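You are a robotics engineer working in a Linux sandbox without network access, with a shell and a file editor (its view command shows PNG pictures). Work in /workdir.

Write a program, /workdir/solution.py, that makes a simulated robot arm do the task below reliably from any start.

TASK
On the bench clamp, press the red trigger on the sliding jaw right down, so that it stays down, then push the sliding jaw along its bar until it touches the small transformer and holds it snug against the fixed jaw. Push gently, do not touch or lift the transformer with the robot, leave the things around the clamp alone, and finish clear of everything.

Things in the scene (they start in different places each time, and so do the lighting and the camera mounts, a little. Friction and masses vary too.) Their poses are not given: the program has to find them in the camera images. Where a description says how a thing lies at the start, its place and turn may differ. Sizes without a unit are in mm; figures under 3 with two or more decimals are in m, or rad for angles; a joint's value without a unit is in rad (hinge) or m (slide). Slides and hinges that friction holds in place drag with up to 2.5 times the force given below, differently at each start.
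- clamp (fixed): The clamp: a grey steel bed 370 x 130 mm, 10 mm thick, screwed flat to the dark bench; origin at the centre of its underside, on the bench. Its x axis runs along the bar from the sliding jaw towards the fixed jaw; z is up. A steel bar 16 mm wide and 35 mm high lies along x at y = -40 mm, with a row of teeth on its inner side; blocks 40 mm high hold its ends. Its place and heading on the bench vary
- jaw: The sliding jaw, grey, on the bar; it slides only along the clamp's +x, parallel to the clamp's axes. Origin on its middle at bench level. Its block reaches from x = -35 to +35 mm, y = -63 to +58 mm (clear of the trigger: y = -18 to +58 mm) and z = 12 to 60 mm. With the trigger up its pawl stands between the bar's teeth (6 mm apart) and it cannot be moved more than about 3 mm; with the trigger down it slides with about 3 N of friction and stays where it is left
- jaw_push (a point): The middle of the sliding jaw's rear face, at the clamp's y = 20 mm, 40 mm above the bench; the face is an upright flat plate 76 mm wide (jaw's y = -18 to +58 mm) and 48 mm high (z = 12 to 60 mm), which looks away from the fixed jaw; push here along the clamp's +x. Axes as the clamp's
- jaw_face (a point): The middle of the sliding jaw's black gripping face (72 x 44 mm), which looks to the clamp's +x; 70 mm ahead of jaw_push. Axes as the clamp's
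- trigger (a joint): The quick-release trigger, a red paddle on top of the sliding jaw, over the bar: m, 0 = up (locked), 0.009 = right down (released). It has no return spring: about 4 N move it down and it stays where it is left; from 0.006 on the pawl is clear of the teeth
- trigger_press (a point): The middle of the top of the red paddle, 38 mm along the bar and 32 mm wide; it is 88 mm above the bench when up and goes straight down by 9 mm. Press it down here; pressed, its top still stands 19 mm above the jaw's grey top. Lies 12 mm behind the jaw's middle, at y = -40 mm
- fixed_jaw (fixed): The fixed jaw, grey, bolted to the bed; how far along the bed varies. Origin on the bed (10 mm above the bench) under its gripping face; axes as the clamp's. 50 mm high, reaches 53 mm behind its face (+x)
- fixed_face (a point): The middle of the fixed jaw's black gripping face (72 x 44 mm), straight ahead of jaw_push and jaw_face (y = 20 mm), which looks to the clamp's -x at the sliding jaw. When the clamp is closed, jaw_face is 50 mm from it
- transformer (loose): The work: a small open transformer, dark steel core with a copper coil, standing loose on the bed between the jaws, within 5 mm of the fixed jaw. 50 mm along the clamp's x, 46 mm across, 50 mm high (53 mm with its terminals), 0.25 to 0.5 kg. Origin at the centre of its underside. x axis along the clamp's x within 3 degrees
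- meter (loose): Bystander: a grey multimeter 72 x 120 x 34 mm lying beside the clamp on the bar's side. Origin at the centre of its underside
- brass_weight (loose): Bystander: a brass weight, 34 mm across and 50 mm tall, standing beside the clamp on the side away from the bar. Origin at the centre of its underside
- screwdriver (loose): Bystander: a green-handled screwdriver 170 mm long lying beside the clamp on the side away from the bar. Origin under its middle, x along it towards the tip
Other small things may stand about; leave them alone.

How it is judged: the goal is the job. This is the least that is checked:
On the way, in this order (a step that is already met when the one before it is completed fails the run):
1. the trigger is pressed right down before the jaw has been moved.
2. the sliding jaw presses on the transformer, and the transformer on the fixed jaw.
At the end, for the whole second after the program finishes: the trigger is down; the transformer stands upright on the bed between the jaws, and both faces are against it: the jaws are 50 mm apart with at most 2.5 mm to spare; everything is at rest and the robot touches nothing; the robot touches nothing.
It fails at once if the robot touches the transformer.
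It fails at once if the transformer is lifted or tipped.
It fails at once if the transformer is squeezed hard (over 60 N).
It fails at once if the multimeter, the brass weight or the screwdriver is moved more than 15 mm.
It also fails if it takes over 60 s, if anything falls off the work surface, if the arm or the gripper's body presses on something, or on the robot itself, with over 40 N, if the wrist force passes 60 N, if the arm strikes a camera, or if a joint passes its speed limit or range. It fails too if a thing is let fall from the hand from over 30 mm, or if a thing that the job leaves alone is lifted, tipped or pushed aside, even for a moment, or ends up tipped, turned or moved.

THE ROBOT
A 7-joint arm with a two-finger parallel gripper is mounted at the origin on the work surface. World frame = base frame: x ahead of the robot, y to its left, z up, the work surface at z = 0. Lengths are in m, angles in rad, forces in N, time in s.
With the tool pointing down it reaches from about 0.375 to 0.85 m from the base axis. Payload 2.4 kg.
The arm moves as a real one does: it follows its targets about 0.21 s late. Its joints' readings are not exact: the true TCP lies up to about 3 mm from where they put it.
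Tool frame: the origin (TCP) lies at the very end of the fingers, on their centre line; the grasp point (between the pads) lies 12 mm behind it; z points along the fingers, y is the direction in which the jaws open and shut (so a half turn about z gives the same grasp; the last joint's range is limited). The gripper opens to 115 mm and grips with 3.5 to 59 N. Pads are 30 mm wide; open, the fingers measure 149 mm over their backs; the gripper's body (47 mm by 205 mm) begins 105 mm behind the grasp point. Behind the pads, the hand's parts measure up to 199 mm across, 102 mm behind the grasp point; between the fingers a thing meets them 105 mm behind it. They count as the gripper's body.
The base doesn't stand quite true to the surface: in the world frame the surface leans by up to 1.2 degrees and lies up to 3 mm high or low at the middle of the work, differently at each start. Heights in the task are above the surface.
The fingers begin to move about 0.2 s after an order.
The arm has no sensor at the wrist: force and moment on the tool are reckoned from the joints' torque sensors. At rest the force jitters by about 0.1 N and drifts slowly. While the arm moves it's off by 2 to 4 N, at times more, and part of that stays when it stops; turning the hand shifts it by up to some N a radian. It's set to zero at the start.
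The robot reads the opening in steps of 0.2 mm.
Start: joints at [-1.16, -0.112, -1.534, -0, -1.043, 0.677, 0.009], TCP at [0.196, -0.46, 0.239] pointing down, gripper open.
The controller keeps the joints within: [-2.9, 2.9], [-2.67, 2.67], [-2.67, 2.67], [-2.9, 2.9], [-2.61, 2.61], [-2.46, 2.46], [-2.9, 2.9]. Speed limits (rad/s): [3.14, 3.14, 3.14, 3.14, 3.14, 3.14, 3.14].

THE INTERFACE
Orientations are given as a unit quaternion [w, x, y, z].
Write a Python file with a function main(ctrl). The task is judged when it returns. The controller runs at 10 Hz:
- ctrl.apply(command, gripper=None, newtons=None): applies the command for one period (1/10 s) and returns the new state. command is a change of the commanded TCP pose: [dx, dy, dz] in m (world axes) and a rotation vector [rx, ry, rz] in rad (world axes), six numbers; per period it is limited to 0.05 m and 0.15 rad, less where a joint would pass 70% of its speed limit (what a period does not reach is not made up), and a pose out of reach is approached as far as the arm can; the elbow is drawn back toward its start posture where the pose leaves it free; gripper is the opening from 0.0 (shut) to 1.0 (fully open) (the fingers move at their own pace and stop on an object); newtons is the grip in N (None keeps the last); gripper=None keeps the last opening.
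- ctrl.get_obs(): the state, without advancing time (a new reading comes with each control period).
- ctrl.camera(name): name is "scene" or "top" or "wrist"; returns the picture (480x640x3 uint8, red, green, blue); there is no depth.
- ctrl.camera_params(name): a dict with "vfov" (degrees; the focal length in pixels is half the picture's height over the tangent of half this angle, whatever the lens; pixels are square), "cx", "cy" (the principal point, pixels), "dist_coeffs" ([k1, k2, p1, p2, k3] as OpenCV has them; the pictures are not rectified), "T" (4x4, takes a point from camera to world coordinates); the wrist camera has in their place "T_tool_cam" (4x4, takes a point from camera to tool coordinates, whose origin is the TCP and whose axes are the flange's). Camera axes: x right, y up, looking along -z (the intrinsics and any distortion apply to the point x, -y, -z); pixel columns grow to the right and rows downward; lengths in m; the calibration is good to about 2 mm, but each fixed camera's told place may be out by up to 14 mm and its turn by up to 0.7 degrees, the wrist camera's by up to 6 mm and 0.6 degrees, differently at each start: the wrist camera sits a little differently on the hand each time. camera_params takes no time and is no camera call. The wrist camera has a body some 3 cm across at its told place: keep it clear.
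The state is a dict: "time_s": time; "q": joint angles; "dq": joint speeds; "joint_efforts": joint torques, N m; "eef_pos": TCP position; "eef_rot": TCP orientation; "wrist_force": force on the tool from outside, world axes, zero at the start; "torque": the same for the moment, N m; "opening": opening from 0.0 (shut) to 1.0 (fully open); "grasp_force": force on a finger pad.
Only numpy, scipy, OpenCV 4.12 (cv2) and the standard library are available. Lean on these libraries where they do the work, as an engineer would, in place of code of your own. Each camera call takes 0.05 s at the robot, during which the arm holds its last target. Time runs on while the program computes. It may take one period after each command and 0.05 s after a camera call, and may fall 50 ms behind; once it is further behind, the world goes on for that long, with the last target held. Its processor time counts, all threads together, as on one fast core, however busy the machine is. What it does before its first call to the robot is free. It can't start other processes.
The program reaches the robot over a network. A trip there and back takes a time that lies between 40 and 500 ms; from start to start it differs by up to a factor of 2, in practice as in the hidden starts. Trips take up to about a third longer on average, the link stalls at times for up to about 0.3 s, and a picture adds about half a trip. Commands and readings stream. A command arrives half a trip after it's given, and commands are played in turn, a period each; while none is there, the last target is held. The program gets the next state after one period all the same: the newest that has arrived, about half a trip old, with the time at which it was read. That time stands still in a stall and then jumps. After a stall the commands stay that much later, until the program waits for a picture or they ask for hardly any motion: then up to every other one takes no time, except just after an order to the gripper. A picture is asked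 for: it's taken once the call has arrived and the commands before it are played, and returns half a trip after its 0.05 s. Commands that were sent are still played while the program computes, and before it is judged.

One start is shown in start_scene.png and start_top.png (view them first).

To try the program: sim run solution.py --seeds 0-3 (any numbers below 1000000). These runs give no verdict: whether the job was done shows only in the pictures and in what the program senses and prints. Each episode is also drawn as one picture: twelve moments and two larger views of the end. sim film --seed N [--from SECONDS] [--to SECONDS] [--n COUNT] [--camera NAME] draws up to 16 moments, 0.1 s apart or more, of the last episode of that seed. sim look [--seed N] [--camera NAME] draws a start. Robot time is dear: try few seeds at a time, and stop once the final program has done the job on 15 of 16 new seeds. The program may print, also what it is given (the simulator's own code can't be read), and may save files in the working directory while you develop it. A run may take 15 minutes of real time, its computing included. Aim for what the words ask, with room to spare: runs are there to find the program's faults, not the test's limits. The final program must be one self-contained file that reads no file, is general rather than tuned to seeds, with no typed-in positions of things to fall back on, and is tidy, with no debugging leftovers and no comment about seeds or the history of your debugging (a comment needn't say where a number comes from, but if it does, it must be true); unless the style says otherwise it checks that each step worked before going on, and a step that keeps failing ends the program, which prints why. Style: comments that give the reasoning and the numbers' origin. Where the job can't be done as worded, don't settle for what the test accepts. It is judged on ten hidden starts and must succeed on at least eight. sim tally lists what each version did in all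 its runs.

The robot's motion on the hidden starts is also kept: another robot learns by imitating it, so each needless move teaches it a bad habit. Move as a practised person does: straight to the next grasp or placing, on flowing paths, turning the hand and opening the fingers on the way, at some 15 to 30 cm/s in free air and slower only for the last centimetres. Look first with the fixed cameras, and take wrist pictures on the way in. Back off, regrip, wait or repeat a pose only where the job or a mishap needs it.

View /workdir/start_scene.png

View /workdir/start_top.png

```bash
cd /workdir; ls -la; sim --help; sim run --help; sim look --help; sim film --help; nproc; python3 -V
```

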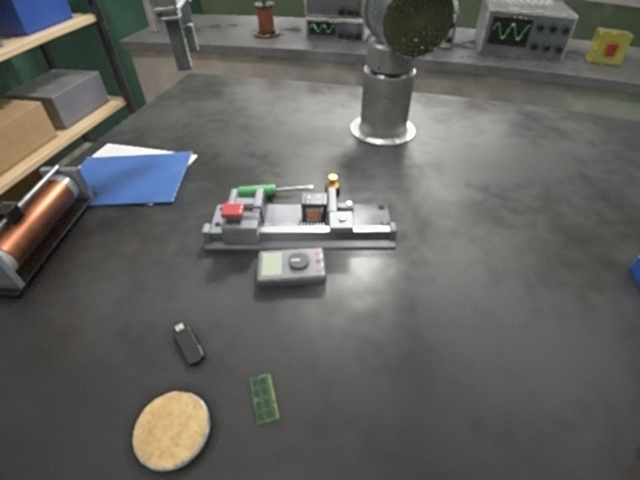

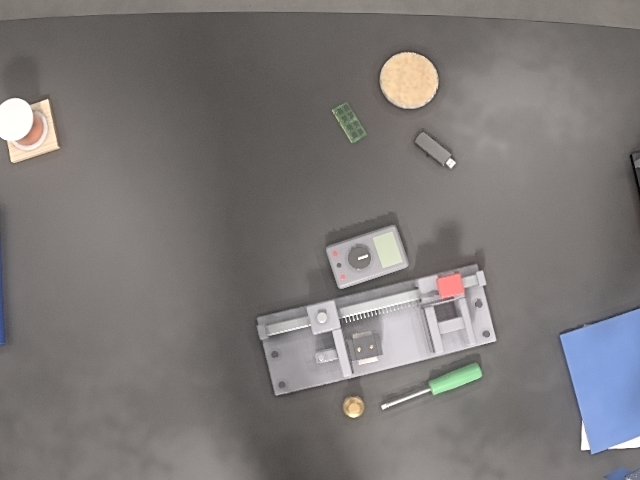

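```text
total 728
drwxr-xr-x  3 agent agent   4096 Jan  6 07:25 .
drwxr-xr-x 23 root  root    4096 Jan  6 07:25 ..
drwxr-xr-x  2 agent agent   4096 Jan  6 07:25 pics
-rw-r--r--  1 agent agent 375728 Jan  1  1970 start_scene.png
-rw-r--r--  1 agent agent 353698 Jan  1  1970 start_top.png
usage: sim [-h] {run,look,film,tally} ...

positional arguments:
  {run,look,film,tally}

options:
  -h, --help            show this help message and exit
usage: sim run [-h] [--seeds SEEDS] [--film] program

positional arguments:
  program

options:
  -h, --help     show this help message and exit
  --seeds SEEDS
  --film
usage: sim look [-h] [--seed SEED] [--camera CAMERA]

options:
  -h, --help       show this help message and exit
  --seed SEED
  --camera CAMERA
usage: sim film [-h] [--seed SEED] [--from START] [--to STOP] [--n N]
                [--camera CAMERA]

options:
  -h, --help       show this help message and exit
  --seed SEED
  --from START
  --to STOP
  --n N
  --camera CAMERA
4
Python 3.13.15
```

```bash
cd /workdir; for s in 1 2 3 4 5 6 7 8; do sim look --seed $s --camera top; done; sim look --seed 1 --camera wrist; sim look --seed 1; ls pics; sim tally
```

```text
picture: /workdir/pics/look_1.png
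picture: /workdir/pics/look_2.png
picture: /workdir/pics/look_3.png
picture: /workdir/pics/look_4.png
picture: /workdir/pics/look_5.png
picture: /workdir/pics/look_6.png
picture: /workdir/pics/look_7.png
picture: /workdir/pics/look_8.png
picture: /workdir/pics/look_9.png
picture: /workdir/pics/look_10.png
look_1.png
look_10.png
look_2.png
look_3.png
look_4.png
look_5.png
look_6.png
look_7.png
look_8.png
look_9.png
no runs yet
```

```bash
cd /workdir; python3 -c "
import cv2,numpy as np
im=[cv2.imread(f'pics/look_{i}.png') for i in range(1,11)]
print([i.shape for i in im])
cv2.imwrite('m1.png',np.vstack([np.hstack(im[0:3]),np.hstack(im[3:6]),np.hstack(im[6:9])]))
"
```

View /workdir/m1.png

```text
[(480, 640, 3), (480, 640, 3), (480, 640, 3), (480, 640, 3), (480, 640, 3), (480, 640, 3), (480, 640, 3), (480, 640, 3), (480, 640, 3), (480, 640, 3)]
```

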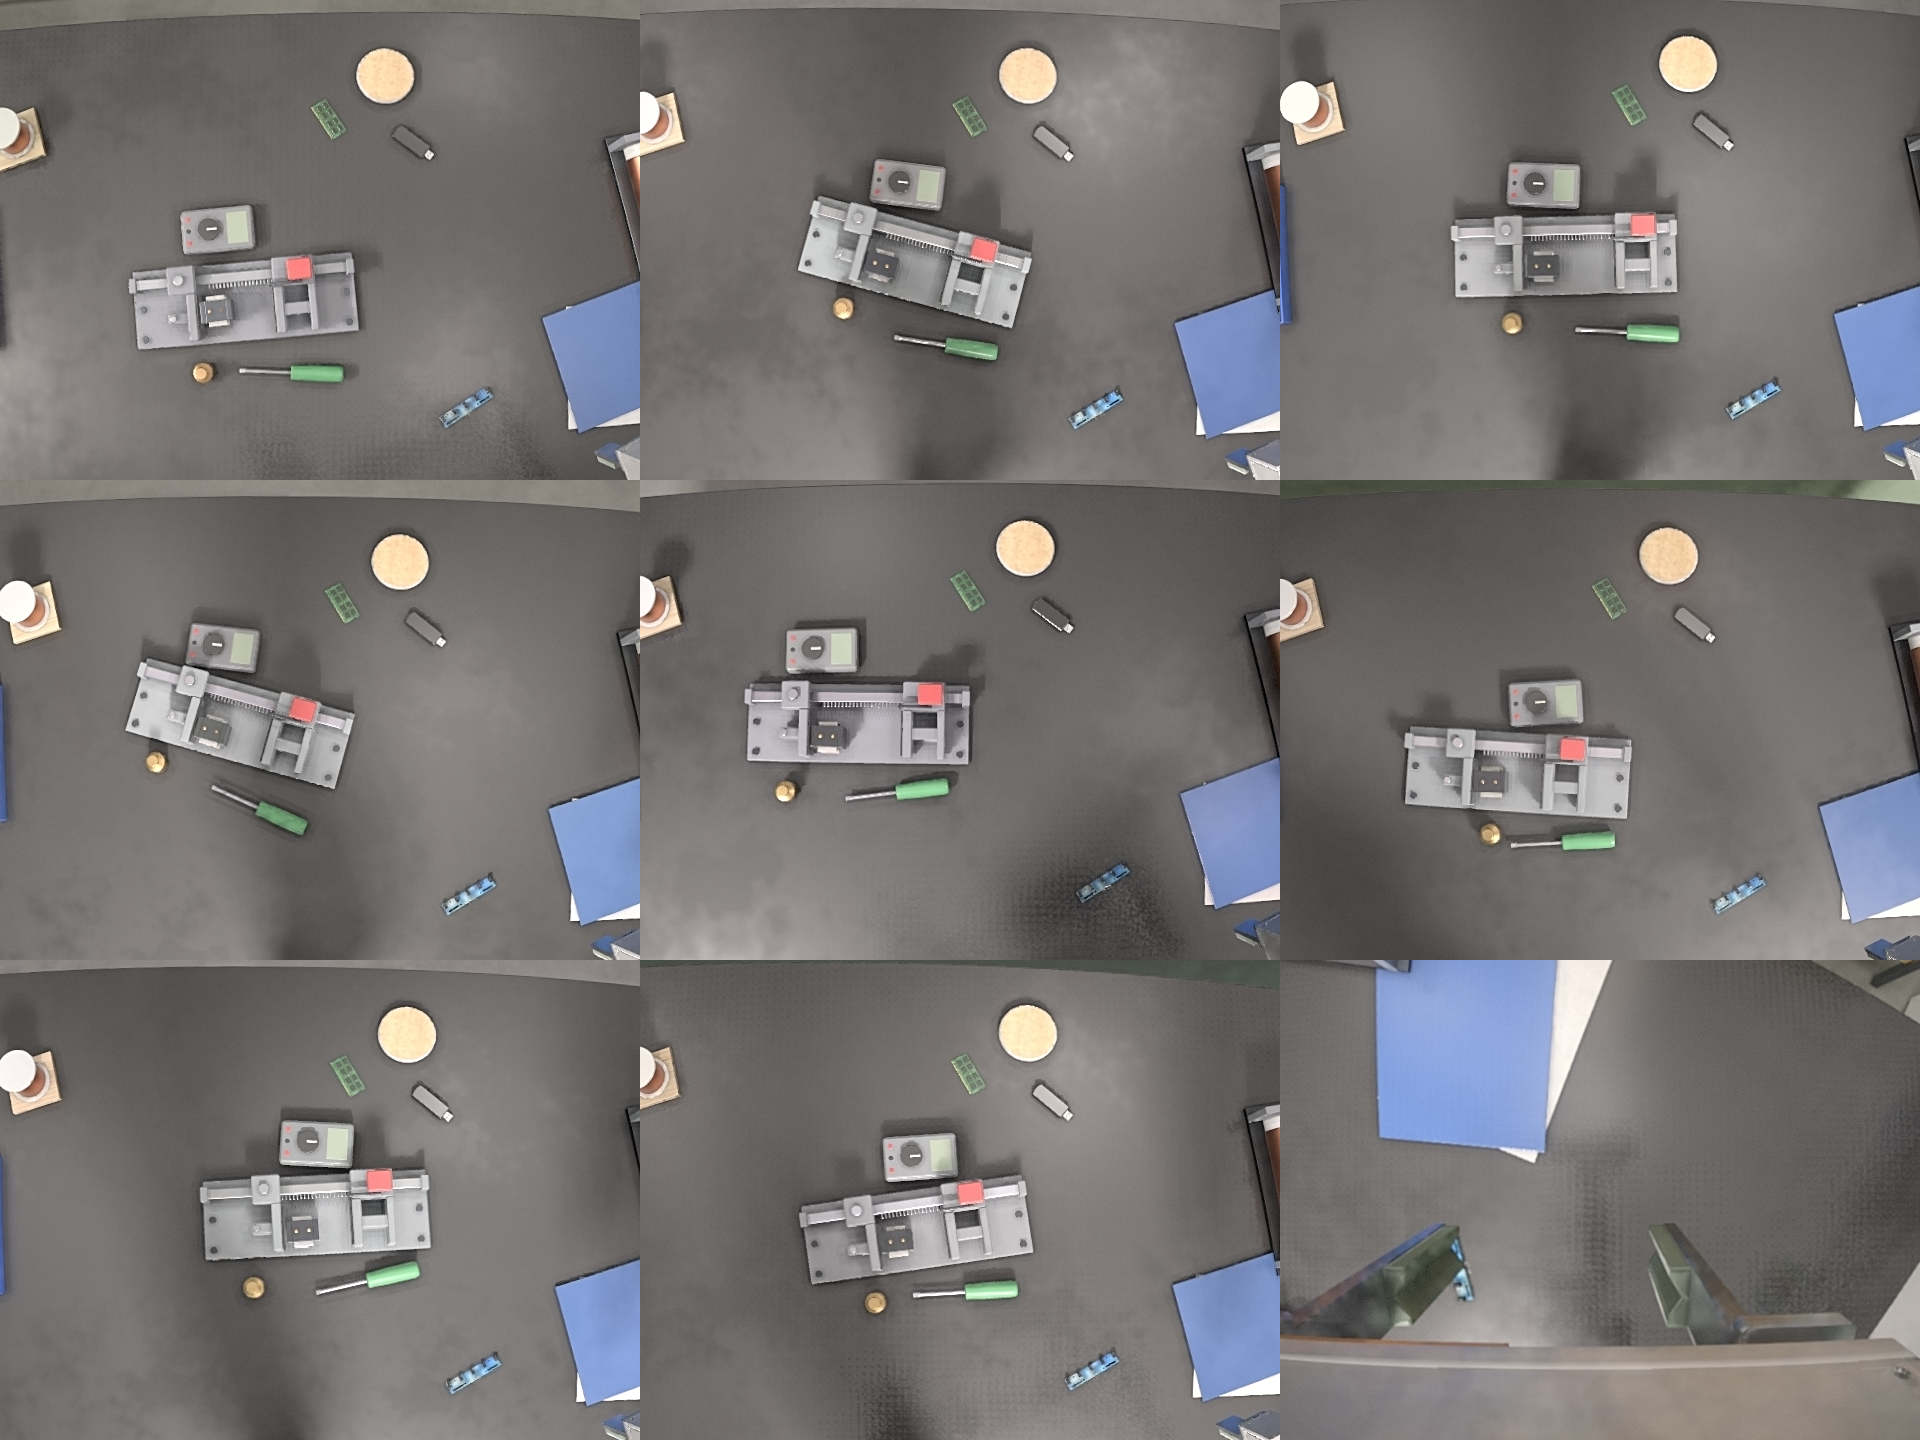

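```bash
cd /workdir; mkdir -p data; cat > probe0.py <<'E'
import numpy as np, cv2, pickle, glob
def main(ctrl):
    n=len(glob.glob('/workdir/data/s_*.pkl'))
    o=ctrl.get_obs(); print(o)
    d={'obs':o}
    for c in ('top','scene','wrist'):
        d[c]=(ctrl.camera(c),ctrl.camera_params(c)); print(c,d[c][1], ctrl.get_obs()['time_s'])
    pickle.dump(d,open(f'data/s_{n}.pkl','wb'))
E
sim run probe0.py --seeds 1; ls data
```

```text
seed 1: ran (1.82 s)
  peaks (forces smoothed over 0.04 s; joint_speed as a share of its limit): {'wrist_N': 0.12, 'joint_speed': 0.0}
  printed:
    {'time_s': 0.0, 'q': array([-1.16035938e+00, -1.06376986e-01, -1.53373858e+00,  1.31407084e-03,
           -1.04568099e+00,  6.76857888e-01,  8.80008743e-03]), 'dq': array([-0.00290368,  0.00040997,  0.00312134,  0.00034422,  0.00246231,
            0.00113614,  0.0011481 ]), 'joint_efforts': array([ 4.76740226e-01, -3.39226306e+01,  4.84439935e+01, -1.58638233e+00,
            2.85682700e+00,  7.54285836e-02,  1.25911606e-02]), 'eef_pos': array([ 0.19532087, -0.45830144,  0.23543464]), 'eef_rot': array([-0.0031303 ,  0.5517635 ,  0.83399003,  0.00280686]), 'wrist_force': array([0., 0., 0.]), 'torque': array([ 0.00328164, -0.00750825,  0.00222139]), 'grasp_force': 0.0, 'opening': 0.9994623655913977}
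    top {'vfov': 35.810141422098994, 'cx': 317.584069364746, 'cy': 242.31576061130636, 'dist_coeffs': array([-0.24675105,  0.        ,  0.        ,  0.        ,  0.        ]), 'T': array([[-0.02024627,  0.9955293 , -0.09225784,  0.45749885],
           [-0.99977952, -0.02067352, -0.00367768, -0.02006699],
           [-0.00556853,  0.09216304,  0.99572836,  1.23499833],
           [ 0.        ,  0.        ,  0.        ,  1.        ]])} 0.125
    scene {'vfov': 66.89442272397822, 'cx': 316.33888797705424, 'cy': 234.0277533144032, 'dist_coeffs': array([-0.06579216,  0.        ,  0.        ,  0.        ,  0.        ]), 'T': array([[-0.16344546, -0.72250053,  0.6717727 ,  0.95085343],
           [ 0.9864986 , -0.12680211,  0.10364239,  0.04065103],
           [ 0.01030051,  0.6796427 ,  0.73347099,  0.48361942],
           [ 0.        ,  0.        ,  0.        ,  1.        ]])} 0.3
    wrist {'vfov': 71.38719461133871, 'cx': 319.14166274276886, 'cy': 239.6255754265065, 'dist_coeffs': array([-0.06100593,  0.        ,  0.        ,  0.        ,  0.        ]), 'T_tool_cam': array([[ 2.09054369e-04, -9.71653947e-01, -2.36407623e-01,
            -7.21979960e-02],
           [-9.99999364e-01,  5.88359471e-05, -1.12611604e-03,
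            -2.28497270e-02],
           [ 1.10810436e-03,  2.36407708e-01, -9.71653317e-01,
            -1.92866344e-01],
           [ 0.00000000e+00,  0.00000000e+00,  0.00000000e+00,
             1.00000000e+00]])} 0.475
1 run
s_0.pkl
```

```bash
cd /workdir; python3 -c "
import cv2,numpy as np,pickle
d=pickle.load(open('data/s_0.pkl','rb'))
a=cv2.resize(d['top'][0][190:400,110:390,::-1],None,fx=5,fy=5,interpolation=cv2.INTER_CUBIC)
cv2.imwrite('a.png',a)
a=cv2.resize(d['scene'][0][130:310,190:470,::-1],None,fx=5,fy=5,interpolation=cv2.INTER_CUBIC)
cv2.imwrite('b.png',a)
"; ls pics
```

View /workdir/a.png

View /workdir/b.png

```text
look_1.png
look_10.png
look_2.png
look_3.png
look_4.png
look_5.png
look_6.png
look_7.png
look_8.png
look_9.png
```

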